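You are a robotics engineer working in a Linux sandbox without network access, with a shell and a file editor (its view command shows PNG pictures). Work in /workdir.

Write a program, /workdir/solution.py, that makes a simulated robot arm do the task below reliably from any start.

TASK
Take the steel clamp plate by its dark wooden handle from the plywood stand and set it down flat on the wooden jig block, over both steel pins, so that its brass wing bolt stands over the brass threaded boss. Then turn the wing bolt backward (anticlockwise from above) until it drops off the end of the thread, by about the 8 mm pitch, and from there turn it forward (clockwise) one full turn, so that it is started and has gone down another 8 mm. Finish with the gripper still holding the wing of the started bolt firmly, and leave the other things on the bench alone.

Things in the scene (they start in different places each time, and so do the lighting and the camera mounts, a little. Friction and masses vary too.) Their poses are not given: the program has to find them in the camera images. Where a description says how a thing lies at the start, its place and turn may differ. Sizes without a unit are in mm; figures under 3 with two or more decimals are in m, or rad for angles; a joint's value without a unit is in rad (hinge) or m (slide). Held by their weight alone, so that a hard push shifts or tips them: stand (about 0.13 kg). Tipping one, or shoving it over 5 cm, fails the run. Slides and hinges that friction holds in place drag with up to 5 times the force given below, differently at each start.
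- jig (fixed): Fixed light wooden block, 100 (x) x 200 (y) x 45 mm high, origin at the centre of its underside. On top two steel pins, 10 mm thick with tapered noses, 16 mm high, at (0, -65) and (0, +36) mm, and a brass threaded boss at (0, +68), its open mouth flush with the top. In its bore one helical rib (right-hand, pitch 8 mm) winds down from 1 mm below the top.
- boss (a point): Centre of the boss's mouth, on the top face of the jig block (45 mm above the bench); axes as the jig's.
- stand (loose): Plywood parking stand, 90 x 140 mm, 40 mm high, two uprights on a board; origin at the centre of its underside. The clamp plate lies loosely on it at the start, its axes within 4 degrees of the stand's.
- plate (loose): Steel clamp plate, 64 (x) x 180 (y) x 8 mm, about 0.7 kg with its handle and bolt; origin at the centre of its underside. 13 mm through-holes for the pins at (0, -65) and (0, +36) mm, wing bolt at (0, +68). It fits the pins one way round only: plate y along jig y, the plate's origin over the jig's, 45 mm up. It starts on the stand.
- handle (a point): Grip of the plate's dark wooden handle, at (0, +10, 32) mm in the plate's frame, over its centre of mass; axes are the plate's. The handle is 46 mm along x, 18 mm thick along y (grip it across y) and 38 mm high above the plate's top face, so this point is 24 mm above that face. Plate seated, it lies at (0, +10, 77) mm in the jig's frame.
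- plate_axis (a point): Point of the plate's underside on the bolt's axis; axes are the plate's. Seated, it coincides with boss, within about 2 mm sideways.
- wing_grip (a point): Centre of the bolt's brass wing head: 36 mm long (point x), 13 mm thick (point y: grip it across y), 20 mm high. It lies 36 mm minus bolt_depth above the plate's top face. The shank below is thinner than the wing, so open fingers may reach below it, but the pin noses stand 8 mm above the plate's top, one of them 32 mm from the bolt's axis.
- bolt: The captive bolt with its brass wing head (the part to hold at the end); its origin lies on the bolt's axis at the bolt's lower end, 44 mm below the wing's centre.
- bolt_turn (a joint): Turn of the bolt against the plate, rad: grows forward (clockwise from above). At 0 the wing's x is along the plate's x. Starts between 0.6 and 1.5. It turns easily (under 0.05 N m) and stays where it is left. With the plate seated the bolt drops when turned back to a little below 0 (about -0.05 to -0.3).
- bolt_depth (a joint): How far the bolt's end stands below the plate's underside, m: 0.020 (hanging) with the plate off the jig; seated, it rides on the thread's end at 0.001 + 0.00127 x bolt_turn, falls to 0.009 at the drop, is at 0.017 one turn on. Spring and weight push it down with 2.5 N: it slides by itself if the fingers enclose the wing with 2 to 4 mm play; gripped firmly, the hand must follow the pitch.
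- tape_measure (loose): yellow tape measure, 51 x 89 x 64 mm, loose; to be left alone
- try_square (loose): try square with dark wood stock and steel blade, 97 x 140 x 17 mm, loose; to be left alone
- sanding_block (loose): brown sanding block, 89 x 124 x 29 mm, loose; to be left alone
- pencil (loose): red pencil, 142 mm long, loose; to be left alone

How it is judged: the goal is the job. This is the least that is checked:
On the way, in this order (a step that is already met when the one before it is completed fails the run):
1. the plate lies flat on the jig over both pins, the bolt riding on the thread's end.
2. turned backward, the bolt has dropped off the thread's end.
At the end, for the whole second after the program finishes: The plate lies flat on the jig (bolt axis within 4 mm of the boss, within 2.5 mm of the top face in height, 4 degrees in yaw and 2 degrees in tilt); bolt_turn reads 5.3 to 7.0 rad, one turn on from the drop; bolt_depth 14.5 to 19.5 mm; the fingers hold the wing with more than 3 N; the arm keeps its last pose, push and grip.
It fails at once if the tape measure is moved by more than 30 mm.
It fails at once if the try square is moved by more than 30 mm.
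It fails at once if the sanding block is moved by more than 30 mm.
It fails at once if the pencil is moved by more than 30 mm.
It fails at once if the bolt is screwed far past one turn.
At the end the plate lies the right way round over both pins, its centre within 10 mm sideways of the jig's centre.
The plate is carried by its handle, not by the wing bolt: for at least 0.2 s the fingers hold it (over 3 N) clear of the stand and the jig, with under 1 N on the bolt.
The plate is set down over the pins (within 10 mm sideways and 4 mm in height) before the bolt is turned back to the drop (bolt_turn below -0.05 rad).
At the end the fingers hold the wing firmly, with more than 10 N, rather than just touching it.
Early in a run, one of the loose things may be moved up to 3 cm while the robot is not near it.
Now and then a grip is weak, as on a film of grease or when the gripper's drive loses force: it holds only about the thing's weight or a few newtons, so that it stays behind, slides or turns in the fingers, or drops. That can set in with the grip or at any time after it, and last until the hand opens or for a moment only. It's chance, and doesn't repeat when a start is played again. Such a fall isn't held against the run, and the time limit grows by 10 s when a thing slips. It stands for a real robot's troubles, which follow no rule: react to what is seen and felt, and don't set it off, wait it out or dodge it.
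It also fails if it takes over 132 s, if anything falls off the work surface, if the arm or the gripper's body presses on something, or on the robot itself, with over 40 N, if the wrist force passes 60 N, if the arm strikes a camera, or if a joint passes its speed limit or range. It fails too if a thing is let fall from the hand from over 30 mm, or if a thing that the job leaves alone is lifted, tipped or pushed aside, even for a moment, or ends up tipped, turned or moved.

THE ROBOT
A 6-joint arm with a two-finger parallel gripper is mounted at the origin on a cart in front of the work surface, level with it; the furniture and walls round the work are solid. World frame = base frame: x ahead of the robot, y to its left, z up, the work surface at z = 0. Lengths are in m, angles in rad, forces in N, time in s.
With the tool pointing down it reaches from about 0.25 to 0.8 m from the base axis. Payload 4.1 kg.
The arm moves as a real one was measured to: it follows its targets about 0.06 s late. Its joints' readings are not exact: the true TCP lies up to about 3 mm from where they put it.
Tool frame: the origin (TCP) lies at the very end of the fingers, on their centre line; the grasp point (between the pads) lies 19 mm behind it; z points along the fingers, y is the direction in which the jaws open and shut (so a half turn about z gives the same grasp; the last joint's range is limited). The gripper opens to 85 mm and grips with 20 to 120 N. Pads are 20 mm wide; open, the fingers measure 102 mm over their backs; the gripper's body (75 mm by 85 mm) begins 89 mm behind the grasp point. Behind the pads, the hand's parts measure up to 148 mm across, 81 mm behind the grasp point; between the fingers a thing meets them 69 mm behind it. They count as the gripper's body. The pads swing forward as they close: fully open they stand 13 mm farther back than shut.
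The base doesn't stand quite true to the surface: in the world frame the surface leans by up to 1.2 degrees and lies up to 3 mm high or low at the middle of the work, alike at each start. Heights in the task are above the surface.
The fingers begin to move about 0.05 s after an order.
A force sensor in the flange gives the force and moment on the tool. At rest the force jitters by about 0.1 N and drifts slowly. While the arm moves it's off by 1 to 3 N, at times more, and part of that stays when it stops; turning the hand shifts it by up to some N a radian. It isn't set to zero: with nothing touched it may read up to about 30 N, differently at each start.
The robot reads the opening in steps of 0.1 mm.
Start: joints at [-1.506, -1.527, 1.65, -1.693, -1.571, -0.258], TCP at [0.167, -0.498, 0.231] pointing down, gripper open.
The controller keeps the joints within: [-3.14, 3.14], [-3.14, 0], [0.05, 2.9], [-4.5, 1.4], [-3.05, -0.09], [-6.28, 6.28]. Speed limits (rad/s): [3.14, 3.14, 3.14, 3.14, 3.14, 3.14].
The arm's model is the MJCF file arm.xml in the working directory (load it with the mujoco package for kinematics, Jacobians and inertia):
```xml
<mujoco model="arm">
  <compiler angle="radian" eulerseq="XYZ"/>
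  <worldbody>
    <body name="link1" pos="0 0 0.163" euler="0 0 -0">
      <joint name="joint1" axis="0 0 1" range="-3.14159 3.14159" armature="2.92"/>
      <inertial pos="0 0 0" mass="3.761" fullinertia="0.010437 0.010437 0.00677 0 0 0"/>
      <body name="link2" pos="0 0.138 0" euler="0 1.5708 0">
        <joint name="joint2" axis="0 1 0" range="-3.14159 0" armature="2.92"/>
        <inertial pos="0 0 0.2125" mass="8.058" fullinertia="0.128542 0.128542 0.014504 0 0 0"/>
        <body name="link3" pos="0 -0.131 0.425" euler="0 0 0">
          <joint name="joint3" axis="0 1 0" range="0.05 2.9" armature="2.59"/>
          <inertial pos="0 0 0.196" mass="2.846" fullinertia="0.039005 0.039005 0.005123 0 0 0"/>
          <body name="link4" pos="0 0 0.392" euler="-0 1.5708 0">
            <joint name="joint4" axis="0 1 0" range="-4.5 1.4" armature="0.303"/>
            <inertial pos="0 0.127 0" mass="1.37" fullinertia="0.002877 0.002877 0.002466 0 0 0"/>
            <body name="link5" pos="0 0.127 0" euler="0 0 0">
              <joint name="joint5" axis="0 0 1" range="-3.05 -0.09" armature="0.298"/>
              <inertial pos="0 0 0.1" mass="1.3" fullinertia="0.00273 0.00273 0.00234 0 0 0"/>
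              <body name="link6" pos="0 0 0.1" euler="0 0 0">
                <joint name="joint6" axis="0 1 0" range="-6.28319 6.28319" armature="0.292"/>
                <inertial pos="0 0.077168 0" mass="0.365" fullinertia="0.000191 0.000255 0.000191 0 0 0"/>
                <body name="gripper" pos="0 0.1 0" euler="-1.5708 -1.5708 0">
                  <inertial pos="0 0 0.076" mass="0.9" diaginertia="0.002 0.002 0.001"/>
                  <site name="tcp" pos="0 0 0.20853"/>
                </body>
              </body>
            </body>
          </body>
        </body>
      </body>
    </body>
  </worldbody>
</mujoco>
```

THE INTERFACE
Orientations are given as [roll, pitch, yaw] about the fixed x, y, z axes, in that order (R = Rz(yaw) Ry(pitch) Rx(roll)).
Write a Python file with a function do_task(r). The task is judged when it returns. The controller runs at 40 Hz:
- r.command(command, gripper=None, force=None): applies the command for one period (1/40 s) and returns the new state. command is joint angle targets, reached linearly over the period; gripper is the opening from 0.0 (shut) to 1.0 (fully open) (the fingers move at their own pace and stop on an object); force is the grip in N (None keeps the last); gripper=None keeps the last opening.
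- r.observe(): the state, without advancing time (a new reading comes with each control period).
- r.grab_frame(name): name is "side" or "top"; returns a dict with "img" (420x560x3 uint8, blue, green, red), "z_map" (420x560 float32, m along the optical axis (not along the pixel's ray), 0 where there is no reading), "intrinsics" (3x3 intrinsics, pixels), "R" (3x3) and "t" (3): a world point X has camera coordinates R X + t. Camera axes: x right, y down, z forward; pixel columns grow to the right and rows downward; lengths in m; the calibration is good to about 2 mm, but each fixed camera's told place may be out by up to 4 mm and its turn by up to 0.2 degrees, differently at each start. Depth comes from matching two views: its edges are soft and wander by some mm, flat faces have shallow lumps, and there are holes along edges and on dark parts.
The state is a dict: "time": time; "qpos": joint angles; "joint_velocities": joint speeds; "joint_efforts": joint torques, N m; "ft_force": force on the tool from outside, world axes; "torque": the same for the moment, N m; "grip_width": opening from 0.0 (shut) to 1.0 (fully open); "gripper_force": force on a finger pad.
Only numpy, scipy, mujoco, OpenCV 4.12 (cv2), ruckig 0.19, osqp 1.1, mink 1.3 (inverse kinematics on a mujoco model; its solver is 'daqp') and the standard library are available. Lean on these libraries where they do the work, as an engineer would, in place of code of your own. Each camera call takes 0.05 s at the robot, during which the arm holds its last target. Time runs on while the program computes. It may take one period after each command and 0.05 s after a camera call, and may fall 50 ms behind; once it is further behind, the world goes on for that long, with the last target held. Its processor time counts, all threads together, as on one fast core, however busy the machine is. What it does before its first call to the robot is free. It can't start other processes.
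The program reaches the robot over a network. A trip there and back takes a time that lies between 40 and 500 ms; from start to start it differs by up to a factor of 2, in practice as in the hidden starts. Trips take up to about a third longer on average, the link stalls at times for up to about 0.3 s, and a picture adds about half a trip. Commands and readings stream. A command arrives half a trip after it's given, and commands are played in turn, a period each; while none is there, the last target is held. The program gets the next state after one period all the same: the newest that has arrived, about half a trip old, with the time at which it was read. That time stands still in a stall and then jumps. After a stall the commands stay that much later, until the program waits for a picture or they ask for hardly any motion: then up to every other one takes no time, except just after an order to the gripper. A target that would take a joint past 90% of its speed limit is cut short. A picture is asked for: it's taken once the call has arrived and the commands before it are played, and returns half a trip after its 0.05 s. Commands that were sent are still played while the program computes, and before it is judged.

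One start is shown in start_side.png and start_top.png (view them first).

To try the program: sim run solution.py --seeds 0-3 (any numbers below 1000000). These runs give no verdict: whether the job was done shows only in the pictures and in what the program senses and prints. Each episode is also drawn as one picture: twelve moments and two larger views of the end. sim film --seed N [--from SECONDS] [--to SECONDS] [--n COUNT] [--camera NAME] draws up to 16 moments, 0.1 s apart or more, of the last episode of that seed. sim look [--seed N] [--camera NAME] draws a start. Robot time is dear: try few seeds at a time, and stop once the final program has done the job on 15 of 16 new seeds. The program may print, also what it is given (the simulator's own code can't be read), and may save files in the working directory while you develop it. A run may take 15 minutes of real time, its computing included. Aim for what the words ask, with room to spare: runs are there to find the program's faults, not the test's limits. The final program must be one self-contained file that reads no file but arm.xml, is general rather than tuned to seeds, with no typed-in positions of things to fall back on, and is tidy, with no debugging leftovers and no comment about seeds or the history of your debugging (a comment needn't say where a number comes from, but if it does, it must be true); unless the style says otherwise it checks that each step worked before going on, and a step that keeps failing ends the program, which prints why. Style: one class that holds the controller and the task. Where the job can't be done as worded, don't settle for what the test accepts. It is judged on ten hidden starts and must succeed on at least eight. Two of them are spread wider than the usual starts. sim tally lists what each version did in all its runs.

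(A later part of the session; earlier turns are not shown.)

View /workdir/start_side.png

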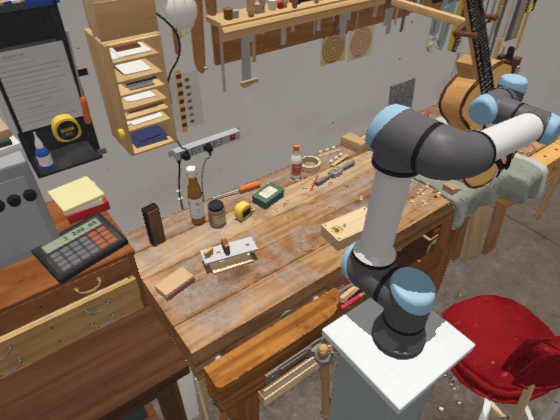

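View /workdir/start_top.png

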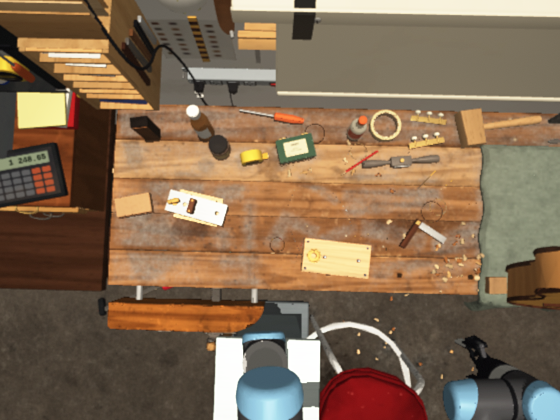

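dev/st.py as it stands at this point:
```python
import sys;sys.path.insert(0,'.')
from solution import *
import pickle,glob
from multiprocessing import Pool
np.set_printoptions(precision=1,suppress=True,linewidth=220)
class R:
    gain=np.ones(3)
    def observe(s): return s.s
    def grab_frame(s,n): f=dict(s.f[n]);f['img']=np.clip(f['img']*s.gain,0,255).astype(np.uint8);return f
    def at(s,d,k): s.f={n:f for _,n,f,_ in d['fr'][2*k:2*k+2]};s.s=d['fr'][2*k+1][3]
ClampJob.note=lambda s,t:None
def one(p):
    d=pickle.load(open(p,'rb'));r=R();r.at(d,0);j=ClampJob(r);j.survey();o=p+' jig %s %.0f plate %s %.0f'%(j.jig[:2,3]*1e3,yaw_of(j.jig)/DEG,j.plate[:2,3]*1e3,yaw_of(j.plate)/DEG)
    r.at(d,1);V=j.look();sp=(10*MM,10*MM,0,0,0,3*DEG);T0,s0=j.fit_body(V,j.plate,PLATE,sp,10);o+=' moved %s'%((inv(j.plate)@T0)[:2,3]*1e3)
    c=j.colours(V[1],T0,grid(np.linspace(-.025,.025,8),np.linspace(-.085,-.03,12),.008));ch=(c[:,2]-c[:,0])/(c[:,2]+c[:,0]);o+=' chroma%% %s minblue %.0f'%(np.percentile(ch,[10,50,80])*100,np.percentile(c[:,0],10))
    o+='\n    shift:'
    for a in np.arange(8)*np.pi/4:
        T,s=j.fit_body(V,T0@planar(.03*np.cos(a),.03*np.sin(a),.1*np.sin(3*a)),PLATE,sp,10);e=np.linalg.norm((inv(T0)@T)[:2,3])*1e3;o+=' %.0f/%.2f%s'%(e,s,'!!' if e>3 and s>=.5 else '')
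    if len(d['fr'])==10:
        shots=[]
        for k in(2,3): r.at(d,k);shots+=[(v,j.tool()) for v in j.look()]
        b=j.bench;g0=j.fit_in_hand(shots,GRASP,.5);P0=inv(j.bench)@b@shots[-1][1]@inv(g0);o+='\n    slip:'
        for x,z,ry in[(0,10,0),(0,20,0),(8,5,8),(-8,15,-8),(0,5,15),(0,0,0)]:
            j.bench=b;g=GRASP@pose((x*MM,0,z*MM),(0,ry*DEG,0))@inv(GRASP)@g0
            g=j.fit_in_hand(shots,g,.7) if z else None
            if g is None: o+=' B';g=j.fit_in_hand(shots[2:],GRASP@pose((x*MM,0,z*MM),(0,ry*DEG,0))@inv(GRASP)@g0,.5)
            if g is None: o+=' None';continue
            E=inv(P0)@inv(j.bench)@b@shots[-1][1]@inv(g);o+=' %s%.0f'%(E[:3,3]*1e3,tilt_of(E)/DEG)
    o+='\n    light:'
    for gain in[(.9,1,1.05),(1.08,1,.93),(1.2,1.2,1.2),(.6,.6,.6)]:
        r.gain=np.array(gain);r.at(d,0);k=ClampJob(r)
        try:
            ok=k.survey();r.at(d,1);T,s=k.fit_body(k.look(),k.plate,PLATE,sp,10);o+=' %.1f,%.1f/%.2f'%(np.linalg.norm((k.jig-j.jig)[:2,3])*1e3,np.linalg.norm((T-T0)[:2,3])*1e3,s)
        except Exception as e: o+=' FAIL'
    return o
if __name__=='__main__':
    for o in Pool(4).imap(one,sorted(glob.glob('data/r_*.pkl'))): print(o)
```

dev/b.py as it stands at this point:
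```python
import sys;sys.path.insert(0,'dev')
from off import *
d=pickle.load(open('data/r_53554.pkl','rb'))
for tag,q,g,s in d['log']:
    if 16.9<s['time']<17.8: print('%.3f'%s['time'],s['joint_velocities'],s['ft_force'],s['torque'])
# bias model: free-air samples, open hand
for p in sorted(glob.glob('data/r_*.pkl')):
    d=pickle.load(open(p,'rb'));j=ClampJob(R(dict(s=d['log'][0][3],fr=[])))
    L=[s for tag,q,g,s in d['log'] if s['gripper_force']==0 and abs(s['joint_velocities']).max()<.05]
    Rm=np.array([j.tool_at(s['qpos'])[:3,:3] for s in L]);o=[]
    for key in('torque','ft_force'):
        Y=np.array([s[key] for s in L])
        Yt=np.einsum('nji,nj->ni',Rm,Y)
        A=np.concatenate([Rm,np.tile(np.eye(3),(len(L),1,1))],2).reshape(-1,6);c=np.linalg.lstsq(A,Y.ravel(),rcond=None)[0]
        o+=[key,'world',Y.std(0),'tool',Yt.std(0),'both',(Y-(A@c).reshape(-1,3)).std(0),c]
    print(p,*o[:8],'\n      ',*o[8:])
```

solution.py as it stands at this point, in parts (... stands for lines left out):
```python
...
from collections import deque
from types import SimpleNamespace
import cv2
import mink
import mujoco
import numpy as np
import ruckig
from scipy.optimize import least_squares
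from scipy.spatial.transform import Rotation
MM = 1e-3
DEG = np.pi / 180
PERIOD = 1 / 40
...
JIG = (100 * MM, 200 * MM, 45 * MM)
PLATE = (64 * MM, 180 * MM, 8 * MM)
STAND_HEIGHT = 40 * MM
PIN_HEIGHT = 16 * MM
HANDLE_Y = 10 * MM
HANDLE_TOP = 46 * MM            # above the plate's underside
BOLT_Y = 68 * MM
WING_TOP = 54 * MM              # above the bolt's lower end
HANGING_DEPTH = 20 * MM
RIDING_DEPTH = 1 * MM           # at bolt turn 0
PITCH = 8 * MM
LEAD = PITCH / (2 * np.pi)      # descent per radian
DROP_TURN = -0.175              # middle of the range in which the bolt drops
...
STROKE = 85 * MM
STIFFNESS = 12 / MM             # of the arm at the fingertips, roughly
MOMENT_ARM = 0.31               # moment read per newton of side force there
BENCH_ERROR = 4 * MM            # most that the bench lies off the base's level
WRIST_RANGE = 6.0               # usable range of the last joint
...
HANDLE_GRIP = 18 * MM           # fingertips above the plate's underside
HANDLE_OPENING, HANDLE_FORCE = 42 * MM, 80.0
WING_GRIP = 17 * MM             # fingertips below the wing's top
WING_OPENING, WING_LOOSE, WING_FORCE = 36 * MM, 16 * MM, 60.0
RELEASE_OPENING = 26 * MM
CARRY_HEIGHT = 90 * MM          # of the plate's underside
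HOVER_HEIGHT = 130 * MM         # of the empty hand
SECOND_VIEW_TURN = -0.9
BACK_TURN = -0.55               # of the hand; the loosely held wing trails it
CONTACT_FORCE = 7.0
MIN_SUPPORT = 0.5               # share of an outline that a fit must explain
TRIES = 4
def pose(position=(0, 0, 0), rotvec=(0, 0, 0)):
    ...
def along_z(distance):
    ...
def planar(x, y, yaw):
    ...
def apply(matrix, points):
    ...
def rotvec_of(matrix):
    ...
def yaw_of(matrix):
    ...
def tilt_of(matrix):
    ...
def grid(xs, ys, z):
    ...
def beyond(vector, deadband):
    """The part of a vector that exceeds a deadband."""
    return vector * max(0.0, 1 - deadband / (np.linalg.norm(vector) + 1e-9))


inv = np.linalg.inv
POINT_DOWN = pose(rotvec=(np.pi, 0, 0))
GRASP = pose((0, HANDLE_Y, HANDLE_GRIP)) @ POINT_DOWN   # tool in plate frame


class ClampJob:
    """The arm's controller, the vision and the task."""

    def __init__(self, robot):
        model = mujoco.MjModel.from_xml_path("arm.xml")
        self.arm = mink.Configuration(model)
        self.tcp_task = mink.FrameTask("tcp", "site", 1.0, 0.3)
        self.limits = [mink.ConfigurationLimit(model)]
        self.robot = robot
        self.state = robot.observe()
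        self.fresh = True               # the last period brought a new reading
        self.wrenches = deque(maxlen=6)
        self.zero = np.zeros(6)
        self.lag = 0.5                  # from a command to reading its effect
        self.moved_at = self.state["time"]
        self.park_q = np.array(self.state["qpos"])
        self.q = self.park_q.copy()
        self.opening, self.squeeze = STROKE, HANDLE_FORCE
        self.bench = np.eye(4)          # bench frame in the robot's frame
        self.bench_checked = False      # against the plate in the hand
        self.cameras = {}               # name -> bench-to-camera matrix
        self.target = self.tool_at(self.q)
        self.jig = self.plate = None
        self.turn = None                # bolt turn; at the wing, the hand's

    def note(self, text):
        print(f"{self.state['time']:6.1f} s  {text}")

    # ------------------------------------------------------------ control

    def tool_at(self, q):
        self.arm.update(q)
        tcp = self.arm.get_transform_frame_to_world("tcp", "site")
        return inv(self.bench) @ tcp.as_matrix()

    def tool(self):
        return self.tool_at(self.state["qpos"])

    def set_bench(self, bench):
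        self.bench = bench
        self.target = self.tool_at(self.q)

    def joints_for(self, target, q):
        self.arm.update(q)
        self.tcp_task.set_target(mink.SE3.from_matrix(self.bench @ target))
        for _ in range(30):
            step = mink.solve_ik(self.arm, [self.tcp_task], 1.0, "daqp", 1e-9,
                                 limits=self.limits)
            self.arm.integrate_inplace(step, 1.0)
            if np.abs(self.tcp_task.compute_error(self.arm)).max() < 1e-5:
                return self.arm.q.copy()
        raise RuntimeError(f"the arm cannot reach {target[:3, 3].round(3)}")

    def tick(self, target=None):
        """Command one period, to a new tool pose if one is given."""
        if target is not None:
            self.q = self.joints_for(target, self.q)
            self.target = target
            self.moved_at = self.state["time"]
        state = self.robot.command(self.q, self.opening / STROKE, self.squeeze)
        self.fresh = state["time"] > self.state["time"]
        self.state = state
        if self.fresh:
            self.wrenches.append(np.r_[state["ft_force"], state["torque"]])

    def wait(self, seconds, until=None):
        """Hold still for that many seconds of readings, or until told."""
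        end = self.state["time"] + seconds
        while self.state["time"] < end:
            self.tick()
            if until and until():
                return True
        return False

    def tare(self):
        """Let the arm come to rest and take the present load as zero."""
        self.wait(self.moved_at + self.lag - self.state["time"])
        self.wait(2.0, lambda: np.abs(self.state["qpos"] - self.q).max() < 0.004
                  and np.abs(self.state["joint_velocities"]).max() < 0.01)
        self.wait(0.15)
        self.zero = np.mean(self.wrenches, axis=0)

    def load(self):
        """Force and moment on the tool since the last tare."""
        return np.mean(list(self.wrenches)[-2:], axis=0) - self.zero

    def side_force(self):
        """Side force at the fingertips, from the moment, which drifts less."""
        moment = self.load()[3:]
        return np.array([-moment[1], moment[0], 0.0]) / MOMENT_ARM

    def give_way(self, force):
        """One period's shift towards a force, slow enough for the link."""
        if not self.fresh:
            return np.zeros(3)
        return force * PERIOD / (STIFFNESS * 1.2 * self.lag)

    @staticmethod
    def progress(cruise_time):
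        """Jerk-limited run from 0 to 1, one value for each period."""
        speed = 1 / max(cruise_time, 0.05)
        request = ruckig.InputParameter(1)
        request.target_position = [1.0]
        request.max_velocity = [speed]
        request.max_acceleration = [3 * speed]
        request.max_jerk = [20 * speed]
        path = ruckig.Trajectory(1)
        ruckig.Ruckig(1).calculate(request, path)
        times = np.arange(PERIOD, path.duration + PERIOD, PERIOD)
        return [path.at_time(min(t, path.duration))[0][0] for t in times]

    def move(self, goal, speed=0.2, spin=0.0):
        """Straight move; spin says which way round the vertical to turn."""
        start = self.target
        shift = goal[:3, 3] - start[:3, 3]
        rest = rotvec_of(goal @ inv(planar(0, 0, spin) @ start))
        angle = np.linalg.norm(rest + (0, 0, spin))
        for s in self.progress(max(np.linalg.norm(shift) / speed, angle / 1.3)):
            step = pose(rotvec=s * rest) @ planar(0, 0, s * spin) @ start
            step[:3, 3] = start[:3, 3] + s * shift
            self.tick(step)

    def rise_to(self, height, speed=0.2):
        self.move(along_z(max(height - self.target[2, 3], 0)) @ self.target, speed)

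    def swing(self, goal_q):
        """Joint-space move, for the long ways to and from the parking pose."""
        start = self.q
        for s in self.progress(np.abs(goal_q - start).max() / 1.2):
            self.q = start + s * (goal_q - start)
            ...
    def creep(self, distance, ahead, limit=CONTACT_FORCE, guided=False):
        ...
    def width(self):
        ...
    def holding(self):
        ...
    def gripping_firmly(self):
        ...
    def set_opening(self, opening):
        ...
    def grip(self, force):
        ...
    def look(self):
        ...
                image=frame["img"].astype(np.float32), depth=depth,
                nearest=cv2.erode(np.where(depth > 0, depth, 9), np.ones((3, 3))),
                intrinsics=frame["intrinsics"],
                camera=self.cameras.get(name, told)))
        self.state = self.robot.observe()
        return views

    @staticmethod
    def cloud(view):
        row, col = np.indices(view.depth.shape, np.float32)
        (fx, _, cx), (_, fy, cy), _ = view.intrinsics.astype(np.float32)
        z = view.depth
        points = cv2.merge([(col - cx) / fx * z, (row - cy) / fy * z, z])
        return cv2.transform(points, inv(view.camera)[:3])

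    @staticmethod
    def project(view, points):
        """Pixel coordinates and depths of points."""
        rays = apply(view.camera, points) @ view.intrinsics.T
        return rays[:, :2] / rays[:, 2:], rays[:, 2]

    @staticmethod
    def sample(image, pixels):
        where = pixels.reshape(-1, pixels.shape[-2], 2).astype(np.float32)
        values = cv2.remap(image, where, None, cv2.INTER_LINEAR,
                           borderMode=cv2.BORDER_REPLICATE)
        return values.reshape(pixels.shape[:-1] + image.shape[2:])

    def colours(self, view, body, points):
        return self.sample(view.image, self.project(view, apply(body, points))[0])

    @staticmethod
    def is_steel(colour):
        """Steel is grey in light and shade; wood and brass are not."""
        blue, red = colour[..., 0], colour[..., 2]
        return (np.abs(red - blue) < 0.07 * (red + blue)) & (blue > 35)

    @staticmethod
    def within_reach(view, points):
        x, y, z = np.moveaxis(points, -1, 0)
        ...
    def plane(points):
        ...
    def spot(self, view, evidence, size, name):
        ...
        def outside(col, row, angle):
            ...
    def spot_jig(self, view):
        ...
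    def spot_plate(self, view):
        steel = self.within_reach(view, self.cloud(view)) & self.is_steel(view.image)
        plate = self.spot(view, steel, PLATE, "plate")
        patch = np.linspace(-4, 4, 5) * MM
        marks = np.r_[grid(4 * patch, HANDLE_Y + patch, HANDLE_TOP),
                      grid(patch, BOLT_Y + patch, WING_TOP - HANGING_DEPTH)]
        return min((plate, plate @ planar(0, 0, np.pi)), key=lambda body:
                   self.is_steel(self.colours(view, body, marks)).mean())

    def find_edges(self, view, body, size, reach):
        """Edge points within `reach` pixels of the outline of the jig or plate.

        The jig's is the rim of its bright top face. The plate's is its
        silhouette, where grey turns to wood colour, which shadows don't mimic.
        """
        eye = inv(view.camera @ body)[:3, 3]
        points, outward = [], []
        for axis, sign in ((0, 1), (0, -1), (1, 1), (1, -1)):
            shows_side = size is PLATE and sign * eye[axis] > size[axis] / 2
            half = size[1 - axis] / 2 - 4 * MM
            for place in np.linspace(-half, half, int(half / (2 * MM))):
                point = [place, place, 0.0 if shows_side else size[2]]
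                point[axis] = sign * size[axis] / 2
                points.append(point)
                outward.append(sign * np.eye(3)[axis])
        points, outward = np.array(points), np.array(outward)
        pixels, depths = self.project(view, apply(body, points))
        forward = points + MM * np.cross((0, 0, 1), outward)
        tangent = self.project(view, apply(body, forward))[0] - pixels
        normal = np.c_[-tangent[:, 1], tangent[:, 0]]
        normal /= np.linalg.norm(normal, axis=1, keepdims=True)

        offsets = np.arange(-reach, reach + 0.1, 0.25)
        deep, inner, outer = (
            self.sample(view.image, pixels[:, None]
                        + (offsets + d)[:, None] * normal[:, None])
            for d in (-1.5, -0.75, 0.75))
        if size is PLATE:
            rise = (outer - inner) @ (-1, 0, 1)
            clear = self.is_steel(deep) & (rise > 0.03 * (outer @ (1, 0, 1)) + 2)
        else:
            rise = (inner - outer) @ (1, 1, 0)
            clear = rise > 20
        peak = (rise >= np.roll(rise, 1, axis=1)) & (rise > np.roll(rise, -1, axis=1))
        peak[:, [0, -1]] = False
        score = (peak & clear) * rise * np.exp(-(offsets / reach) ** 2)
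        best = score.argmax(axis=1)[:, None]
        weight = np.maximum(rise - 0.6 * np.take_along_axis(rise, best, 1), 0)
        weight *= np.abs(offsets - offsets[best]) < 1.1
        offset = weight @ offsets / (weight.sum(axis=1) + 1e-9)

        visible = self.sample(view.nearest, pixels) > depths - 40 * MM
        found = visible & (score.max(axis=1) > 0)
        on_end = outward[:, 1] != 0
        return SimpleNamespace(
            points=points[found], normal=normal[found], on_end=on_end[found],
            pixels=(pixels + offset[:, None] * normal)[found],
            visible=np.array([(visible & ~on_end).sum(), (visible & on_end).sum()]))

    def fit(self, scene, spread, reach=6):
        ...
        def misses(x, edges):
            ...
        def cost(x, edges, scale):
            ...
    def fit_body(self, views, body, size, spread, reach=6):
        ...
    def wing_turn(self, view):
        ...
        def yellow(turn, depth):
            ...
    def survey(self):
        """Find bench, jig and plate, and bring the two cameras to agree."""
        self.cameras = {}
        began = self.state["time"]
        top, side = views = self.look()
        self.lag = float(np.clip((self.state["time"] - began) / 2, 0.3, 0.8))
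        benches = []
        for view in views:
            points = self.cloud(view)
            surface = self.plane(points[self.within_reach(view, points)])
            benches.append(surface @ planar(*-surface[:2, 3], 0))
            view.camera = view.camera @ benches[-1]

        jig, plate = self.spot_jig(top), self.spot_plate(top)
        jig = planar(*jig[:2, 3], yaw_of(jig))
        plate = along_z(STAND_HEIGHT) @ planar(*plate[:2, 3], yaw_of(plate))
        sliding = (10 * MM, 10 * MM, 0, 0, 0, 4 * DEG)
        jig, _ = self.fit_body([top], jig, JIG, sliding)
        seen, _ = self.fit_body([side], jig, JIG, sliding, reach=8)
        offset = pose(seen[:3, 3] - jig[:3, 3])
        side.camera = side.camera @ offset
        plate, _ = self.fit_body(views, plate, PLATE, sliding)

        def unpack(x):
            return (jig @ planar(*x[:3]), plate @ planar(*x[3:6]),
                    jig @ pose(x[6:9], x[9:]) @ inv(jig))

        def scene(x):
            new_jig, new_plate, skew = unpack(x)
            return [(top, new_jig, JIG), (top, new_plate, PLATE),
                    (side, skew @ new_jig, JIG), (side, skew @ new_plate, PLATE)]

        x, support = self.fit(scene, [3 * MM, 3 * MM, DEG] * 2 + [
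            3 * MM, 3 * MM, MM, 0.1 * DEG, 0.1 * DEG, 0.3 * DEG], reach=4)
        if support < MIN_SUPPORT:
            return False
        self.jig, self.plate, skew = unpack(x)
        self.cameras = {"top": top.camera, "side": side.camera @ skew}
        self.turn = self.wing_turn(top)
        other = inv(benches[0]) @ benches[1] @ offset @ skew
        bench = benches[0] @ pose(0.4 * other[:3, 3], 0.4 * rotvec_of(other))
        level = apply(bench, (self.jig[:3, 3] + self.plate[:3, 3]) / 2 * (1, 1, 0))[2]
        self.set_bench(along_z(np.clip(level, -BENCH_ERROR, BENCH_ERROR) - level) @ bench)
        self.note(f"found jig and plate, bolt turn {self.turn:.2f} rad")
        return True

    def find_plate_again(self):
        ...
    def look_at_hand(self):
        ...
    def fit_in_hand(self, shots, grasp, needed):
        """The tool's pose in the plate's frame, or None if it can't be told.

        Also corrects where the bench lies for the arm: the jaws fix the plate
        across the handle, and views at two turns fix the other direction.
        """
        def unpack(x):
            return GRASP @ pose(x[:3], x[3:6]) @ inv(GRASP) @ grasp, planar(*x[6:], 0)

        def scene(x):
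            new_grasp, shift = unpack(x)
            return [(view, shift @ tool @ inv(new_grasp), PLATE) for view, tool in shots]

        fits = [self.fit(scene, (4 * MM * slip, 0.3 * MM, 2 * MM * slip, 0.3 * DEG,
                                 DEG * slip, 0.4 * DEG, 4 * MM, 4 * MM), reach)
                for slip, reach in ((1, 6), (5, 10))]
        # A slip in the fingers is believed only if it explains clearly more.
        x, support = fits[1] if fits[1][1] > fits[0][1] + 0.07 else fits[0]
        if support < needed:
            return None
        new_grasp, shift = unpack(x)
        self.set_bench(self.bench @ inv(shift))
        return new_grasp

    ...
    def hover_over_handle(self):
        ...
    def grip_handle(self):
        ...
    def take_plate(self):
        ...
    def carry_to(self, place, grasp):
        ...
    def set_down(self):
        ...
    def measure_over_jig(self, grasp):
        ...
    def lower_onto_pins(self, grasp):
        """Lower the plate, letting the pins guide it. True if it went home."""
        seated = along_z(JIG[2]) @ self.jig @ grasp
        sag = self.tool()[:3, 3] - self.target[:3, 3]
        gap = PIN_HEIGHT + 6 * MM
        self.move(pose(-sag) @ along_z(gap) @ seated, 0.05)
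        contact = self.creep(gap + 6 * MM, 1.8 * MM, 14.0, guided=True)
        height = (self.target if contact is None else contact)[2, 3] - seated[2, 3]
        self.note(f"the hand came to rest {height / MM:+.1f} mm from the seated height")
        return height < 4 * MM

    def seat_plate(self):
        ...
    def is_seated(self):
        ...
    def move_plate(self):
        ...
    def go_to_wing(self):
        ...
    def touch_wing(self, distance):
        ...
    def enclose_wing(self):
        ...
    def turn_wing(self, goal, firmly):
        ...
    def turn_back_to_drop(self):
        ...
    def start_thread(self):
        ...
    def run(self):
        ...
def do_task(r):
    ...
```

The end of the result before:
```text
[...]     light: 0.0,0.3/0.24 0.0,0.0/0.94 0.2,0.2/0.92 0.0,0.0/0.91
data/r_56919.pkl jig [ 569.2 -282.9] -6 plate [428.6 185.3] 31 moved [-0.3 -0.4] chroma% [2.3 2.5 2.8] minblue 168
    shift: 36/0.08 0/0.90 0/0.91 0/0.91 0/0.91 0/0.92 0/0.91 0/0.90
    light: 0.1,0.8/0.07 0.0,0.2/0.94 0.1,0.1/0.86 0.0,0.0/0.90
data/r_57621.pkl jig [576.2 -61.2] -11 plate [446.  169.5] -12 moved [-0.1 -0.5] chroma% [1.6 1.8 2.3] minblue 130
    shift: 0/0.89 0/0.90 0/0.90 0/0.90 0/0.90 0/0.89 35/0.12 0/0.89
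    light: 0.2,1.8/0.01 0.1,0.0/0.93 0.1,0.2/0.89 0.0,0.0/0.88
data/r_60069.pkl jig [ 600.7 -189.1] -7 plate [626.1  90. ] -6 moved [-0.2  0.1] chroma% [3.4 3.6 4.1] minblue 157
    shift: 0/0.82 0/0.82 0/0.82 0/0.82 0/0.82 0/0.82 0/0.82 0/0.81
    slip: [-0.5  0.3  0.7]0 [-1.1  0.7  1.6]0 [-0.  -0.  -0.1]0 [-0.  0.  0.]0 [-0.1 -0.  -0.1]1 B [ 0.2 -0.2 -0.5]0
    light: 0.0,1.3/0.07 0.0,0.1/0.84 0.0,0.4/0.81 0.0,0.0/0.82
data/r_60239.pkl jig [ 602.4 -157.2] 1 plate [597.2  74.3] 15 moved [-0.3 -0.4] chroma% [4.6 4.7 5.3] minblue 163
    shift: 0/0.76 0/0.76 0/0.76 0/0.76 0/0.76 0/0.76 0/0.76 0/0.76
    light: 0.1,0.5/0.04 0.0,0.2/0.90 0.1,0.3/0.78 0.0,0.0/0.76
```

```bash
cd /workdir; python3 - <<'E'
s=open('solution.py').read()
def rep(a,b):
    global s
    assert s.count(a)==1,(s.count(a),a)
    s=s.replace(a,b)
def between(a,b,new):
    global s
    i=s.index(a);j=s.index(b,i);s=s[:i]+new+s[j:]
between("    @staticmethod\n    def is_steel","    @staticmethod\n    def within_reach",'''    @staticmethod
    def warmth(colour):
        """Red against blue: near 0 for steel, well above for wood and brass."""
        blue, red = colour[..., 0], colour[..., 2]
        return (red - blue) / (red + blue + 1)

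    def is_steel(self, colour, tint):
        """Grey under the light's tint, or white where the picture saturates."""
        warmth = self.warmth(colour)
        return ((warmth > min(tint, 0) - 0.08) & (warmth < max(tint, 0) + 0.055)
                & (colour[..., 0] > 35))

    def steel_tint(self, view, plate):
        """Warmth of the light, read off the plate where it is not saturated."""
        face = apply(plate, grid(np.linspace(-24, 24, 5) * MM,
                                 np.linspace(-82, 82, 24) * MM, PLATE[2]))
        pixels, depths = self.project(view, face)
        colour = self.sample(view.image, pixels)
        warmth = self.warmth(colour)
        usable = self.unhidden(view, pixels, depths) & (np.abs(warmth) < 0.16)
        unsaturated = usable & (colour.max(axis=1) < 252)
        chosen = unsaturated if unsaturated.sum() > 0.3 * usable.sum() else usable
        return np.percentile(warmth[chosen], 35) if chosen.any() else 0.0

    def unhidden(self, view, pixels, depths):
        return self.sample(view.nearest, pixels) > depths - 40 * MM

''')
rep('''        steel = self.within_reach(view, self.cloud(view)) & self.is_steel(view.image)
        plate = self.spot(view, steel, PLATE, "plate")
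''','''        near = self.within_reach(view, self.cloud(view))
        colours = view.image[near]
        palest = colours[colours[:, 0] >= np.percentile(colours[:, 0], 90)]
        tint = np.percentile(self.warmth(palest), 8)
        plate = self.spot(view, near & self.is_steel(view.image, tint), PLATE, "plate")
''')
rep("self.is_steel(self.colours(view, body, marks)).mean()","self.is_steel(self.colours(view, body, marks), tint).mean()")
rep('''            rise = (outer - inner) @ (-1, 0, 1)
            clear = self.is_steel(deep) & (rise > 0.03 * (outer @ (1, 0, 1)) + 2)
''','''            tint = self.steel_tint(view, body)
            rise = (outer - inner) @ (-1 - tint, 0, 1 - tint)
            clear = self.is_steel(deep, tint) & (rise > 0.03 * (outer @ (1, 0, 1)) + 2)
''')
rep("visible = self.sample(view.nearest, pixels) > depths - 40 * MM","visible = self.unhidden(view, pixels, depths)")
rep("fits[0][1] + 0.07","fits[0][1] + 0.03")
open('solution.py','w').write(s)
s=open('dev/st.py').read()
rep("[(.9,1,1.05),(1.08,1,.93),","[(.9,1,1.05),(.95,1,1.15),(1.08,1,.93),")
rep("o+=' %.1f,%.1f/%.2f'%(np.linalg.norm((k.jig-j.jig)[:2,3])*1e3,np.linalg.norm((T-T0)[:2,3])*1e3,s)","""o+=' %.1f,%.1f/%.2f'%(np.linalg.norm((k.jig-j.jig)[:2,3])*1e3,np.linalg.norm((T-T0)[:2,3])*1e3,s)
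            if len(d['fr'])==10:
                sh=[]
                for q in(2,3): r.at(d,q);sh+=[(v,k.tool()) for v in k.look()]
                b=k.bench;g=k.fit_in_hand(sh,GRASP,.7)
                if g is None: o+='(B)';g=k.fit_in_hand(sh[2:],GRASP,.5)
                o+=' hand %.1f;'%(np.linalg.norm((inv(k.jig)@inv(k.bench)@b@sh[-1][1]@inv(g)-inv(j.jig)@P0)[:2,3])*1e3)""")
rep("o+=' FAIL'","o+=' FAIL'+str(e)[:30]")
rep("def one(p):\n","""def one(p):
    try: return one_(p)
    except Exception as e: return p+repr(e)
def one_(p):
""")
rep("""    if len(d['fr'])==10:
        shots=[]""","""    if len(d['fr'])>10:
        for k in range(1,len(d['fr'])//2):
            r.at(d,k)
            if abs(r.s['qpos'][0]+1.506)<.02:
                V=j.look();T,s=j.fit_body(V,j.spot_plate(V[0]),PLATE,(8*MM,8*MM,3*MM,2*DEG,4*DEG,4*DEG));o+='\\n    refind %s %s %.2f'%((inv(j.jig)@T)[:3,3]*1e3,rotvec_of(inv(j.jig)@T)/DEG,s)
    if len(d['fr'])==10:
        shots=[]""")
open('dev/st.py','w').write(s)
E
OMP_NUM_THREADS=1 python3 dev/st.py | sed 's/ jig.*moved/ moved/;s/chroma.*//'; OMP_NUM_THREADS=1 python3 dev/off.py | grep found
```

```text
data/r_42272.pkl moved [ 0.3 -0.7] 
    shift: 0/0.85 0/0.85 0/0.85 0/0.86 0/0.85 0/0.84 0/0.84 0/0.86
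    slip: [-0.2  0.1  0.4]0 [-0.3  0.2  0.7]0 [-0.3  0.1  0.1]4 [0. 0. 0.]0 [-0.1  0.   0. ]0 B [0.  0.  0.1]0
    light: 0.0,0.6/0.74 hand 0.1; 0.0,0.2/0.72 hand 0.1; 0.0,0.1/0.86 hand 0.3; 0.0,0.2/0.80 hand 0.5; 0.0,0.5/0.76 hand 0.0;
data/r_43066.pkl moved [-0.  0.] 
    shift: 0/0.87 0/0.87 0/0.87 0/0.88 0/0.88 0/0.87 0/0.87 0/0.87
    slip: [-0.3  0.2  0.8]0 [-0.5  0.4  1.7]0 [-0.8 -0.2  0.3]6 [-0.   0.1  0.1]1 [-0.3 -0.   0. ]1 B [-0.1  0.2 -0. ]0
    light: 0.0,0.0/0.88 hand 0.1; 0.0,0.2/0.87 hand 0.2; 0.0,0.1/0.89 hand 0.0; 0.0,0.2/0.86 hand 0.3; 0.0,0.0/0.86 hand 0.0;
data/r_43176.pkl moved [-0.7 -0.9] 
    shift: 0/0.83 0/0.86 0/0.83 0/0.83 0/0.86 0/0.86 0/0.83 0/0.86
    slip: [-0.1 -0.   0. ]0 [-0.1  0.   0. ]0 [-0.2 -0.  -0.1]1 [-0.1  0.1  0.2]1 [-0.3 -0.1 -0.2]1 B [-0.7  0.4  0.7]0
    light: 0.0,0.7/0.88 hand 0.1; 0.0,0.7/0.94 hand 0.5; 0.1,1.6/0.86 hand 0.1; 0.0,0.8/0.88(B) hand 2.1; 0.0,0.0/0.81 hand 0.0;
data/r_43420.pkl moved [-0.1 -0.3] 
    shift: 0/0.92 0/0.92 31/0.11 0/0.92 0/0.92 0/0.92 0/0.92 0/0.92
    refind [-118.6   78.3    0.3] [0.  0.1 0.6] 0.93
    light: 0.0,0.1/0.92 0.1,0.3/0.93 0.0,0.1/0.95 0.2,0.4/0.93 0.0,0.0/0.93
data/r_46304.pkl moved [-0.4  0.3] 
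    shift: 0/0.83 0/0.83 30/0.15 0/0.84 0/0.83 0/0.83 0/0.83 0/0.83
    slip: [-0.2  0.2  0.5]0 [-0.1  0.1  0.1]0 [-0.6 -0.3  0.1]5 [-0.   0.1  0.1]0 [-0.1 -0.  -0. ]1 B [ 0.1 -0.  -0.1]0
    light: 0.0,0.1/0.84 hand 0.0; 0.0,0.1/0.83 hand 0.1; 0.0,0.1/0.84 hand 0.0; 0.0,0.1/0.84 hand 0.0; 0.0,0.0/0.84 hand 0.0;
data/r_47155.pkl moved [0.  0.3] 
    shift: 0/0.80 0/0.81 0/0.80 0/0.80 0/0.80 0/0.80 35/0.20 0/0.80
    slip: [-0.2  0.1  0.4]0 [-0.3  0.2  0.7]0 [-0. -0. -0.]1 [-0. -0.  0.]0 [-0. -0. -0.]1 B [ 0.1 -0.1 -0.2]0
    light: 0.0,0.1/0.80 hand 0.1; 0.0,0.3/0.85 hand 0.2; 0.0,0.1/0.80 hand 0.2; 0.1,0.3/0.82 hand 1.0; 0.0,0.0/0.80 hand 0.0;
data/r_50958.pkl moved [-0.  -0.2] 
    shift: 0/0.95 0/0.95 0/0.95 0/0.95 0/0.95 0/0.93 0/0.95 0/0.95
    slip: [-0.4  0.1  0.5]0 [-0.8  0.3  1.1]0 [-0.5  0.1  0.1]5 [-0.3  0.5  1.2]5 [-0.1  0.  -0.1]1 B [-0.2  0.1  0. ]0
    light: 0.0,0.1/0.90 hand 0.1; 0.0,0.2/0.89 hand 0.0; 0.0,0.5/0.93 hand 0.2; 0.1,0.4/0.86 hand 0.9; 0.0,0.0/0.95 hand 0.0;
data/r_50977.pkl moved [-0.1 -0.1] 
    shift: 0/0.94 0/0.94 30/0.16 0/0.94 0/0.94 0/0.94 0/0.94 0/0.94
    slip: [-0.4  0.2  0.8]0 [-0.6  0.3  1.5]0 [-0.7 -0.2  0.4]6 [0.2 0.7 1.4]7 [-0.2 -0.1  0.1]1 B [-0.1  0.   0. ]0
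    light: 0.0,0.1/0.94 hand 0.2; 0.0,0.2/0.95 hand 0.2; 0.0,0.1/0.94 hand 0.1; 0.2,0.5/0.94 hand 0.3; 0.0,0.0/0.93 hand 0.0;
data/r_52707.pkl moved [-0.1 -0.1] 
    shift: 0/0.87 0/0.85 0/0.86 0/0.87 0/0.85 0/0.86 36/0.10 0/0.85
    slip: [-0.6  0.2  0.9]0 [-1.3  0.4  1.9]0 [-0.2 -0.   0.1]1 [-0.1  0.   0.2]0 [-0.3 -0.1  0.1]2 B [ 0.2 -0.1 -0.3]0
    light: 0.0,0.4/0.86 hand 0.2; 0.0,0.7/0.84 hand 0.7; 0.0,0.2/0.87 hand 0.0; 0.2,1.2/0.87 hand 0.7; 0.0,0.0/0.85 hand 0.1;
data/r_52808.pkl moved [-0.2 -0.2] 
    shift: 0/0.86 0/0.86 0/0.87 0/0.86 0/0.86 0/0.86 0/0.86 0/0.86
    slip: [-0.7  0.1  0.9]0 [-1.3  0.4  2. ]0 [-0.2 -0.1  0.2]0 [-0.1  0.   0.3]1 [-0.2 -0.1  0.1]1 B [-0.1 -0.1 -0.1]0
    light: 0.0,0.7/0.84 hand 0.1; 0.1,0.6/0.87 hand 0.0; 0.0,0.4/0.89 hand 0.2; 0.2,1.7/0.77 hand 0.8; 0.0,0.4/0.88 hand 0.0;
data/r_53174.pkl moved [-0.5 -0.8] 
    shift: 0/0.89 0/0.89 32/0.14 0/0.89 39/0.13 0/0.89 38/0.05 0/0.89
    slip: [-0.2  0.3  0.4]0 [ 0.  0. -0.]0 [ 0.  -0.  -0.1]0 [0. 0. 0.]0 [ 0.  -0.  -0.1]0 B [-0.2  0.3  0.3]0
    light: 0.0,0.1/0.89 hand 0.1; 0.0,0.3/0.85 hand 0.3; 0.0,0.1/0.89 hand 0.1; 0.1,0.2/0.85 hand 0.4; 0.0,0.0/0.88 hand 0.0;
data/r_53521.pkl moved [ 0.1 -0.4] 
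    shift: 0/0.87 0/0.87 31/0.10 0/0.87 0/0.87 0/0.87 0/0.87 0/0.87
    slip: [-0.2  0.2  0.5]0 [-0.4  0.3  1.1]0 [-0.4  0.   0. ]5 [-0.1  0.   0.1]0 [-0.1  0.  -0. ]1 B [ 0.1 -0.2 -0.2]1
    light: 0.0,0.1/0.85 hand 0.1; 0.0,0.3/0.46 hand 0.5; 0.0,0.2/0.86 hand 0.1; 0.1,0.3/0.81 hand 0.6; 0.0,0.1/0.86 hand 0.0;
data/r_53554.pkl moved [ 0.2 -0.3] 
    shift: 0/0.88 0/0.89 0/0.89 0/0.89 0/0.89 34/0.18 34/0.14 0/0.89
    slip: [-0.2  0.3  0.5]0 [-0.5  0.4  1.1]0 [-0.1  0.1 -0. ]1 [-0.1  0.1  0.1]0 [-0.1  0.1 -0.1]1 B [ 0.1  0.1 -0.1]0
    light: 0.0,0.2/0.88 hand 0.1; 0.0,0.4/0.87 hand 0.2; 0.0,0.1/0.89 hand 0.1; 0.1,0.6/0.84 hand 0.7; 0.0,0.0/0.88 hand 0.0;
data/r_53983.pkl moved [-0.2  0. ] 
    shift: 0/0.92 0/0.91 0/0.92 0/0.91 0/0.91 0/0.91 0/0.91 0/0.92
    slip: [-0.4  0.2  0.6]0 [-0.7  0.4  1.2]0 [-0.1  0.   0. ]0 [-0.1  0.   0.1]1 [-0.1  0.   0. ]0 B [-0.2  0.1  0. ]0
    light: 0.0,0.1/0.90 hand 0.1; 0.0,0.3/0.86 hand 0.2; 0.0,0.1/0.94 hand 0.1; 0.2,0.3/0.92 hand 0.6; 0.0,0.0/0.91 hand 0.0;
data/r_56919.pkl moved [-0.3 -0.4] 
    shift: 36/0.10 0/0.90 0/0.91 0/0.91 0/0.91 0/0.91 0/0.92 0/0.90
    refind [-12.5   1.9  52.9] [ -2.3 -14.  -17.7] 0.95
    light: 0.0,0.1/0.92 0.0,0.5/0.75 0.0,0.2/0.92 0.1,0.2/0.85 0.0,0.1/0.90
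data/r_57621.pkl moved [-0.1 -0.4] 
    shift: 0/0.90 0/0.90 0/0.90 0/0.90 0/0.90 0/0.89 35/0.12 0/0.89
    refind [-171.5  201.3   40.8] [-0.2  1.4 -1.3] 0.96
    light: 0.0,0.1/0.90 0.0,0.2/0.90 0.0,0.1/0.92 0.1,0.1/0.89 0.0,0.1/0.87
data/r_60069.pkl moved [-0.2  0.2] 
    shift: 0/0.84 0/0.84 0/0.84 0/0.84 0/0.84 0/0.84 0/0.84 0/0.84
    slip: [-0.5  0.3  0.6]0 [-0.9  0.6  1.3]0 [-0. -0. -0.]0 [-0.  0.  0.]0 [-0.1 -0.  -0.1]1 B [ 0.3 -0.2 -0.5]0
    light: 0.0,0.1/0.84 hand 0.0; 0.0,0.4/0.84 hand 0.2; 0.0,0.1/0.84 hand 0.1; 0.0,0.5/0.81 hand 0.4; 0.0,0.0/0.84 hand 0.1;
data/r_60239.pkl moved [-0.4 -0.4] 
    shift: 0/0.78 0/0.78 0/0.78 0/0.78 0/0.78 0/0.78 0/0.78 0/0.78
    refind [ -1.8 153.   32. ] [-13.9   1.1  12.1] 0.81
    light: 0.0,0.3/0.77 0.0,0.4/0.77 0.0,0.1/0.90 0.1,0.4/0.77 0.0,0.0/0.77
1.00 1.00 0.93 0.97    0.0 s  found jig and plate, bolt turn 1.42 rad
1.00 1.00 0.93 0.97    0.0 s  found jig and plate, bolt turn 0.94 rad
1.00 0.99 0.94 0.98    0.0 s  found jig and plate, bolt turn 0.98 rad
1.00 1.00 0.83 0.94    0.0 s  found jig and plate, bolt turn 1.46 rad
1.00 0.98 0.87 0.96    0.0 s  found jig and plate, bolt turn 0.98 rad
1.00 0.95 0.90 0.95    0.0 s  found jig and plate, bolt turn 1.38 rad
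1.00 1.00 0.90 0.95    0.0 s  found jig and plate, bolt turn 0.66 rad
1.00 0.99 0.95 0.98    0.0 s  found jig and plate, bolt turn 0.86 rad
1.00 1.00 0.48 0.98    0.0 s  found jig and plate, bolt turn 0.94 rad
1.00 1.00 0.85 0.92    0.0 s  found jig and plate, bolt turn 0.62 rad
1.00 1.00 0.94 0.97    0.0 s  found jig and plate, bolt turn 1.14 rad
1.00 0.95 0.96 0.97    0.0 s  found jig and plate, bolt turn 1.06 rad
```

```bash
cd /workdir; python3 - <<'E'
s=open('solution.py').read()
def rep(a,b):
    global s
    assert s.count(a)==1,(s.count(a),a)
    s=s.replace(a,b)
rep('''        seen, _ = self.fit_body([side], jig, JIG, sliding, reach=8)
        offset = pose(seen[:3, 3] - jig[:3, 3])
        side.camera = side.camera @ offset
''','''        plate, _ = self.fit_body([top], plate, PLATE, sliding)
        # The side camera is tied to the jig, unless the arm hides that from it.
        for anchor, size in ((jig, JIG), (plate, PLATE)):
            seen, support = self.fit_body([side], anchor, size, sliding, reach=8)
            if support >= 0.7:
                break
        offset = pose(seen[:3, 3] - anchor[:3, 3])
        side.camera = side.camera @ offset
''')
rep("jig @ pose(x[6:9], x[9:]) @ inv(jig))","anchor @ pose(x[6:9], x[9:]) @ inv(anchor))")
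open('solution.py','w').write(s)
E
cat > dev/st2.py <<'E'
import sys;sys.path.insert(0,'dev')
from st import *
class H(R):
    cut=999
    def grab_frame(s,n):
        f=R.grab_frame(s,n)
        if n=='side': f['z_map']=f['z_map'].copy();f['z_map'][:,s.cut:]=.9;f['img'][:,s.cut:]=150
        return f
def one(p):
    d=pickle.load(open(p,'rb'))
    if len(d['fr'])!=10: return ''
    o=p;ref=None
    for off in(999,-10,-45):
        r=H();r.at(d,0);j=ClampJob(r)
        if ref is not None: r.cut=u+off
        ok=j.survey()
        if not ok: o+=' SURVEY FAIL';continue
        if ref is None: u=int(j.project(j.look()[1],[j.jig[:3,3]])[0][0,0])
        r.at(d,1);T,s=j.fit_body(j.look(),j.plate,PLATE,(10*MM,10*MM,0,0,0,3*DEG),10);T=j.bench@T
        sh=[]
        for q in(2,3): r.at(d,q);sh+=[(v,j.tool()) for v in j.look()]
        b=j.bench;g=j.fit_in_hand(sh,GRASP,.7)
        if g is None: o+=' (B)';g=j.fit_in_hand(sh[2:],GRASP,.5)
        if g is None: o+=' HAND FAIL';continue
        P=inv(j.jig)@inv(j.bench)@b@sh[-1][1]@inv(g);J=j.bench@j.jig
        r.at(d,4);j.plate,s=j.fit_body(j.look(),along_z(JIG[2])@j.jig,PLATE,(2*MM,2*MM,2*MM,DEG,DEG,DEG))
        if ref is None: ref=P,T,J
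        o+=' | grasp %.1f hand %s %.1f jig %.1f seat %.2f %d'%(np.linalg.norm((T-ref[1])[:2,3])*1e3,(P-ref[0])[:3,3]*1e3,(yaw_of(P)-yaw_of(ref[0]))/DEG,np.linalg.norm((J-ref[2])[:2,3])*1e3,s,j.is_seated())
    return o
for o in Pool(4).imap(one,sorted(glob.glob('data/r_*.pkl'))):
    if o: print(o[5:13],o[o.index('seat'):])
E
OMP_NUM_THREADS=1 python3 dev/st2.py
```

```text
r_42272. seat 0.92 1 | grasp 0.1 hand [0.1 0.2 0.4] 0.0 jig 0.2 seat 0.85 1 | grasp 0.3 hand [ 0.1  0.2 -0.7] 0.0 jig 0.3 seat 0.87 1
r_43066. seat 0.77 1 | grasp 0.1 hand [-0.   0.   0.2] -0.1 jig 0.1 seat 0.75 1 | grasp 0.1 hand [ 0.  -0.1 -0.1] -0.0 jig 0.0 seat 0.72 1
r_43176. seat 0.85 1 | grasp 0.3 hand [0.1 0.3 1.3] 0.1 jig 0.3 seat 0.85 1 | grasp 1.0 hand [-1.   1.8 15. ] -0.1 jig 2.1 seat 0.81 1
r_46304. seat 0.90 1 | grasp 0.5 hand [0.1 0.2 0.4] -0.0 jig 0.3 seat 0.79 1 | grasp 1.0 hand [-0.   0.1  0.4] -0.1 jig 0.3 seat 0.81 1
r_47155. seat 0.95 1 | grasp 0.2 hand [0.1 0.1 0.2] -0.0 jig 0.2 seat 0.96 1 | grasp 0.3 hand [0.  0.2 1.8] -0.0 jig 0.3 seat 0.92 1
r_50958. seat 0.93 1 | grasp 0.1 hand [0.1 0.3 0.5] 0.1 jig 0.4 seat 0.94 1 | grasp 0.5 hand [0.2 0.4 1.7] 0.2 jig 0.8 seat 0.92 1
r_50977. seat 0.86 1 | grasp 0.2 hand [-0.1 -0.1  0.3] 0.0 jig 0.3 seat 0.84 1 | grasp 0.1 hand [-0.  -0.2  0.2] 0.1 jig 0.3 seat 0.80 1
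r_52707. seat 0.85 1 | grasp 0.1 hand [0.  0.2 0.8] 0.1 jig 0.3 seat 0.91 1 | grasp 0.4 hand [ 0.4 -0.1 -1.1] 0.1 jig 0.2 seat 0.86 1
r_52808. seat 0.92 1 | grasp 0.2 hand [-0.   0.1  0.5] 0.1 jig 0.4 seat 0.90 1 | grasp 0.1 hand [-0.2  0.1  1.7] 0.1 jig 0.5 seat 0.79 1
r_53174. seat 0.89 1 | grasp 0.2 hand [-0.1  0.   0.5] 0.1 jig 0.2 seat 0.79 1 | grasp 0.5 hand [-0.5  0.3  2.9] 0.1 jig 0.6 seat 0.78 1
r_53521. seat 0.92 1 | grasp 0.2 hand [-0.   0.   0.9] -0.0 jig 0.3 seat 0.79 1 | grasp 0.3 hand [-0.   0.  -0.1] -0.0 jig 0.1 seat 0.54 1
r_53554. seat 0.94 1 | grasp 0.1 hand [-0.3 -0.6  0.3] -0.0 jig 0.9 seat 0.92 1 | grasp 0.2 hand [-0.5 -0.6  0.9] -0.0 jig 0.7 seat 0.88 1
r_53983. seat 0.92 1 | grasp 0.0 hand [-0.  -0.  -0.1] 0.0 jig 0.1 seat 0.88 1 | grasp 0.3 hand [-0.1 -0.   0.2] 0.0 jig 0.5 seat 0.79 1
r_60069. seat 0.94 1 | grasp 0.2 hand [-0.1 -0.1  0.2] 0.1 jig 0.3 seat 0.96 1 | grasp 0.0 hand [-0.2 -0.2  1.3] 0.1 jig 0.3 seat 0.75 1
```

```bash
cd /workdir; python3 - <<'E'
s=open('solution.py').read()
def rep(a,b):
    global s
    assert s.count(a)==1,(s.count(a),a)
    s=s.replace(a,b)
rep("fits[0][1] + 0.03","fits[0][1] + 0.1")
rep("        gap = PIN_HEIGHT + 6 * MM\n","        gap = max(PIN_HEIGHT + 6 * MM, self.tool()[2, 3] - seated[2, 3] - 3 * MM)\n")
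open('solution.py','w').write(s)
E
OMP_NUM_THREADS=1 python3 dev/st2.py | cut -c1-9,62-; OMP_NUM_THREADS=1 python3 dev/st.py | grep -E "slip|FAIL|!!"
mk(){ cat solution.py dev/wrap.py > dev/$1.py; cat >> dev/$1.py <<F
PROBE=False
ERR=[$2]
_l=Dev.lower_onto_pins
Dev.lower_onto_pins=lambda s,g:_l(s,(planar(*ERR.pop(0),0) if ERR else np.eye(4))@g)
F
}
mk fa "(.005,.005),(.0025,-.002)"; sim run dev/fa.py --seeds 21-22 | grep -v drawn
```

```text
r_42272. .2 seat 0.85 1 | grasp 0.3 hand [ 0.1  0.2 -0.7] 0.0 jig 0.3 seat 0.87 1
r_43066. ig 0.1 seat 0.75 1 | grasp 0.1 hand [ 0.  -0.1 -0.1] -0.0 jig 0.0 seat 0.72 1
r_43176. g 2.8 seat 0.85 1 | grasp 1.0 hand [0.4 0.4 3.6] 0.1 jig 2.6 seat 0.81 1
r_46304. 0.3 seat 0.79 1 | grasp 1.0 hand [-0.   0.1  0.4] -0.1 jig 0.3 seat 0.81 1
r_47155. 0.2 seat 0.96 1 | grasp 0.3 hand [0.  0.2 1.8] -0.0 jig 0.3 seat 0.92 1
r_50958. .4 seat 0.94 1 | grasp 0.5 hand [0.2 0.4 1.7] 0.2 jig 0.8 seat 0.92 1
r_50977. g 0.3 seat 0.84 1 | grasp 0.1 hand [-0.  -0.2  0.2] 0.1 jig 0.3 seat 0.80 1
r_52707. .3 seat 0.91 1 | grasp 0.4 hand [ 0.4 -0.1 -1.1] 0.1 jig 0.2 seat 0.86 1
r_52808. g 0.4 seat 0.90 1 | grasp 0.1 hand [-0.2  0.1  1.7] 0.1 jig 0.5 seat 0.79 1
r_53174. g 0.2 seat 0.79 1 | grasp 0.5 hand [-0.5  0.3  2.9] 0.1 jig 0.6 seat 0.78 1
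r_53521. ig 0.3 seat 0.79 1 | grasp 0.3 hand [-0.   0.  -0.1] -0.0 jig 0.1 seat 0.54 1
r_53554. ig 0.9 seat 0.92 1 | grasp 0.2 hand [-0.5 -0.6  0.9] -0.0 jig 0.7 seat 0.88 1
r_53983. g 0.1 seat 0.88 1 | grasp 0.3 hand [-0.1 -0.   0.2] 0.0 jig 0.5 seat 0.79 1
r_60069. g 0.3 seat 0.96 1 | grasp 0.0 hand [-0.2 -0.2  1.3] 0.1 jig 0.3 seat 0.75 1
    slip: [-0.2  0.1  0.4]0 [-0.3  0.2  0.7]0 [-0.3  0.1  0. ]4 [0.2 0.3 0.7]5 [-0.1  0.   0. ]0 B [0.  0.  0.1]0
    slip: [-0.3  0.2  0.8]0 [-0.5  0.4  1.7]0 [-0.8 -0.2  0.3]6 [-0.   0.1  0.1]1 [-0.3 -0.1  0. ]1 B [-0.1  0.2 -0. ]0
    slip: [-0.3  0.1  0.8]1 [ 0.2 -0.2 -0.3]1 [ 0.2 -0.2 -0.5]0 [ 0.3 -0.1 -0.3]2 [ 0.1 -0.2 -0.6]1 B [-0.4  0.2  0.3]0
    slip: [-0.3  0.2  0.5]0 [-0.5  0.5  1. ]0 [-0.6 -0.2  0.1]5 [-0.   0.1  0.1]0 [-0.1  0.  -0. ]1 B [ 0.  -0.  -0.1]0
    slip: [-0.2  0.1  0.4]0 [-0.3  0.2  0.7]0 [-0.3  0.1 -0.1]4 [-0. -0.  0.]0 [-0. -0. -0.]1 B [ 0.1 -0.1 -0.1]0
    slip: [-0.4  0.2  0.5]0 [-0.8  0.4  1.1]0 [-0.6  0.1  0.1]5 [-0.3  0.5  1.2]5 [-0.1  0.  -0.1]1 B [-0.2  0.1  0. ]0
    slip: [-0.3  0.2  0.7]0 [-0.6  0.3  1.6]0 [-0.7 -0.2  0.4]6 [0.2 0.7 1.4]7 [-0.2 -0.1  0.1]1 B [-0.1  0.   0. ]0
    slip: [-0.6  0.2  0.9]0 [-1.2  0.4  1.8]0 [-1.   0.   0.5]6 [-0.4  0.5  1.4]6 [-0.3 -0.1  0.1]2 B [ 0.2 -0.1 -0.3]0
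    slip: [-0.7  0.1  1. ]0 [-1.3  0.4  2. ]0 [-0.2 -0.   0.1]0 [-0.8  0.6  2.2]7 [-0.2 -0.1  0.1]0 B [-0.1 -0.1 -0.1]0
    slip: [-0.2  0.3  0.4]0 [-0.5  0.6  1. ]0 [-0.4 -0.2  0.1]5 [-0.2  0.5  1.1]5 [ 0.  -0.  -0.1]0 B [-0.2  0.3  0.3]0
    slip: [-0.2  0.2  0.5]0 [-0.4  0.3  1.1]0 [-0.4  0.   0. ]5 [0.1 0.2 1.3]5 [-0.1  0.  -0. ]1 B [ 0.1 -0.2 -0.2]1
    slip: [-0.2  0.3  0.5]0 [-0.5  0.4  1.1]0 [-0.6 -0.1  0.1]5 [0.1 0.6 1.3]6 [-0.1  0.1 -0.1]1 B [ 0.1  0.1 -0.1]0
    slip: [-0.4  0.2  0.6]0 [-0.7  0.4  1.2]0 [-0.8  0.   0.6]5 [-0.1  0.   0.1]1 [-0.1  0.   0. ]0 B [-0.2  0.1  0. ]0
    slip: [-0.4  0.3  0.6]0 [-0.8  0.6  1.3]0 [-0. -0. -0.]0 [-0.  0.  0.]0 [-0.  -0.  -0.1]1 B [ 0.3 -0.2 -0.5]0
seed 21: ran (77.87 s, 0.9 s of it while the program computed)
  peaks (forces smoothed over 0.04 s; joint_speed as a share of its limit): {'wrist_N': 22.92, 'joint_speed': 0.44}
  printed:
       0.9 s  found jig and plate, bolt turn 1.46 rad
         hover moved [ 0.1 -0.4]
      13.2 s  lifted the plate
         hand [-1.1  0.1 -0.7] [ 0.  -0.1 -0.2] shift [-0.8  2.1]
      27.9 s  the hand came to rest +15.8 mm from the seated height
         hand [-1.2  0.1 -0.9] [-0.  -0.1 -0.3] shift [ 0.  -0.1]
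      42.0 s  the hand came to rest -0.1 mm from the seated height
         seat [ 1.5 -1.3  0. ] [-0.3 -0.2 -0.2]
      44.3 s  the plate lies flat over both pins
         touch 96.4 [ 2.1 66.7]
         touch 90.6 [ 2.1 66.4]
      63.1 s  turned back; the bolt has dropped 8.3 mm
      76.3 s  turned forward, 8.1 mm down; holding the wing with 59 N
         lag 0.45 [1.0, 0.86, 0.98, 0.84, 0.93, 0.81, 0.87, 0.87, 0.85, 0.85, 0.93] end load [ 0.81 -0.15  3.82 -0.07 -0.02  0.2 ] xy [ 1.9 66.6] w 8.8 turn 6.11
         data/r_58859.pkl
seed 22: ran (82.28 s, 0.85 s of it while the program computed)
  peaks (forces smoothed over 0.04 s; joint_speed as a share of its limit): {'wrist_N': 32.83, 'joint_speed': 0.45}
  printed:
       0.8 s  found jig and plate, bolt turn 1.06 rad
         hover moved [-0.   0.1]
      14.2 s  lifted the plate
         hand [-2.1 -0.  -0.9] [-0.1  0.2 -0.6] shift [-2.4 -0.3]
      30.3 s  the hand came to rest +15.4 mm from the seated height
         hand [-2.  -0.  -0.6] [-0.1  0.1 -0.6] shift [-0.1  0.1]
      45.4 s  the hand came to rest -0.0 mm from the seated height
         seat [ 1.  -1.   0.5] [0.2 0.4 0.2]
      48.2 s  the plate lies flat over both pins
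         touch 98.2 [ 1.3 66.8]
         touch 91.7 [ 1.4 66.2]
      67.0 s  turned back; the bolt has dropped 8.5 mm
      80.6 s  turned forward, 7.9 mm down; holding the wing with 60 N
         lag 0.42 [1.0, 0.93, 1.0, 0.86, 0.94, 0.9, 0.9, 0.9, 0.9, 0.9, 0.94] end load [-0.38  0.27  5.68  0.11  0.36 -0.18] xy [ 1.7 68.4] w 8.8 turn 6.11
         data/r_53069.pkl
2 run
```

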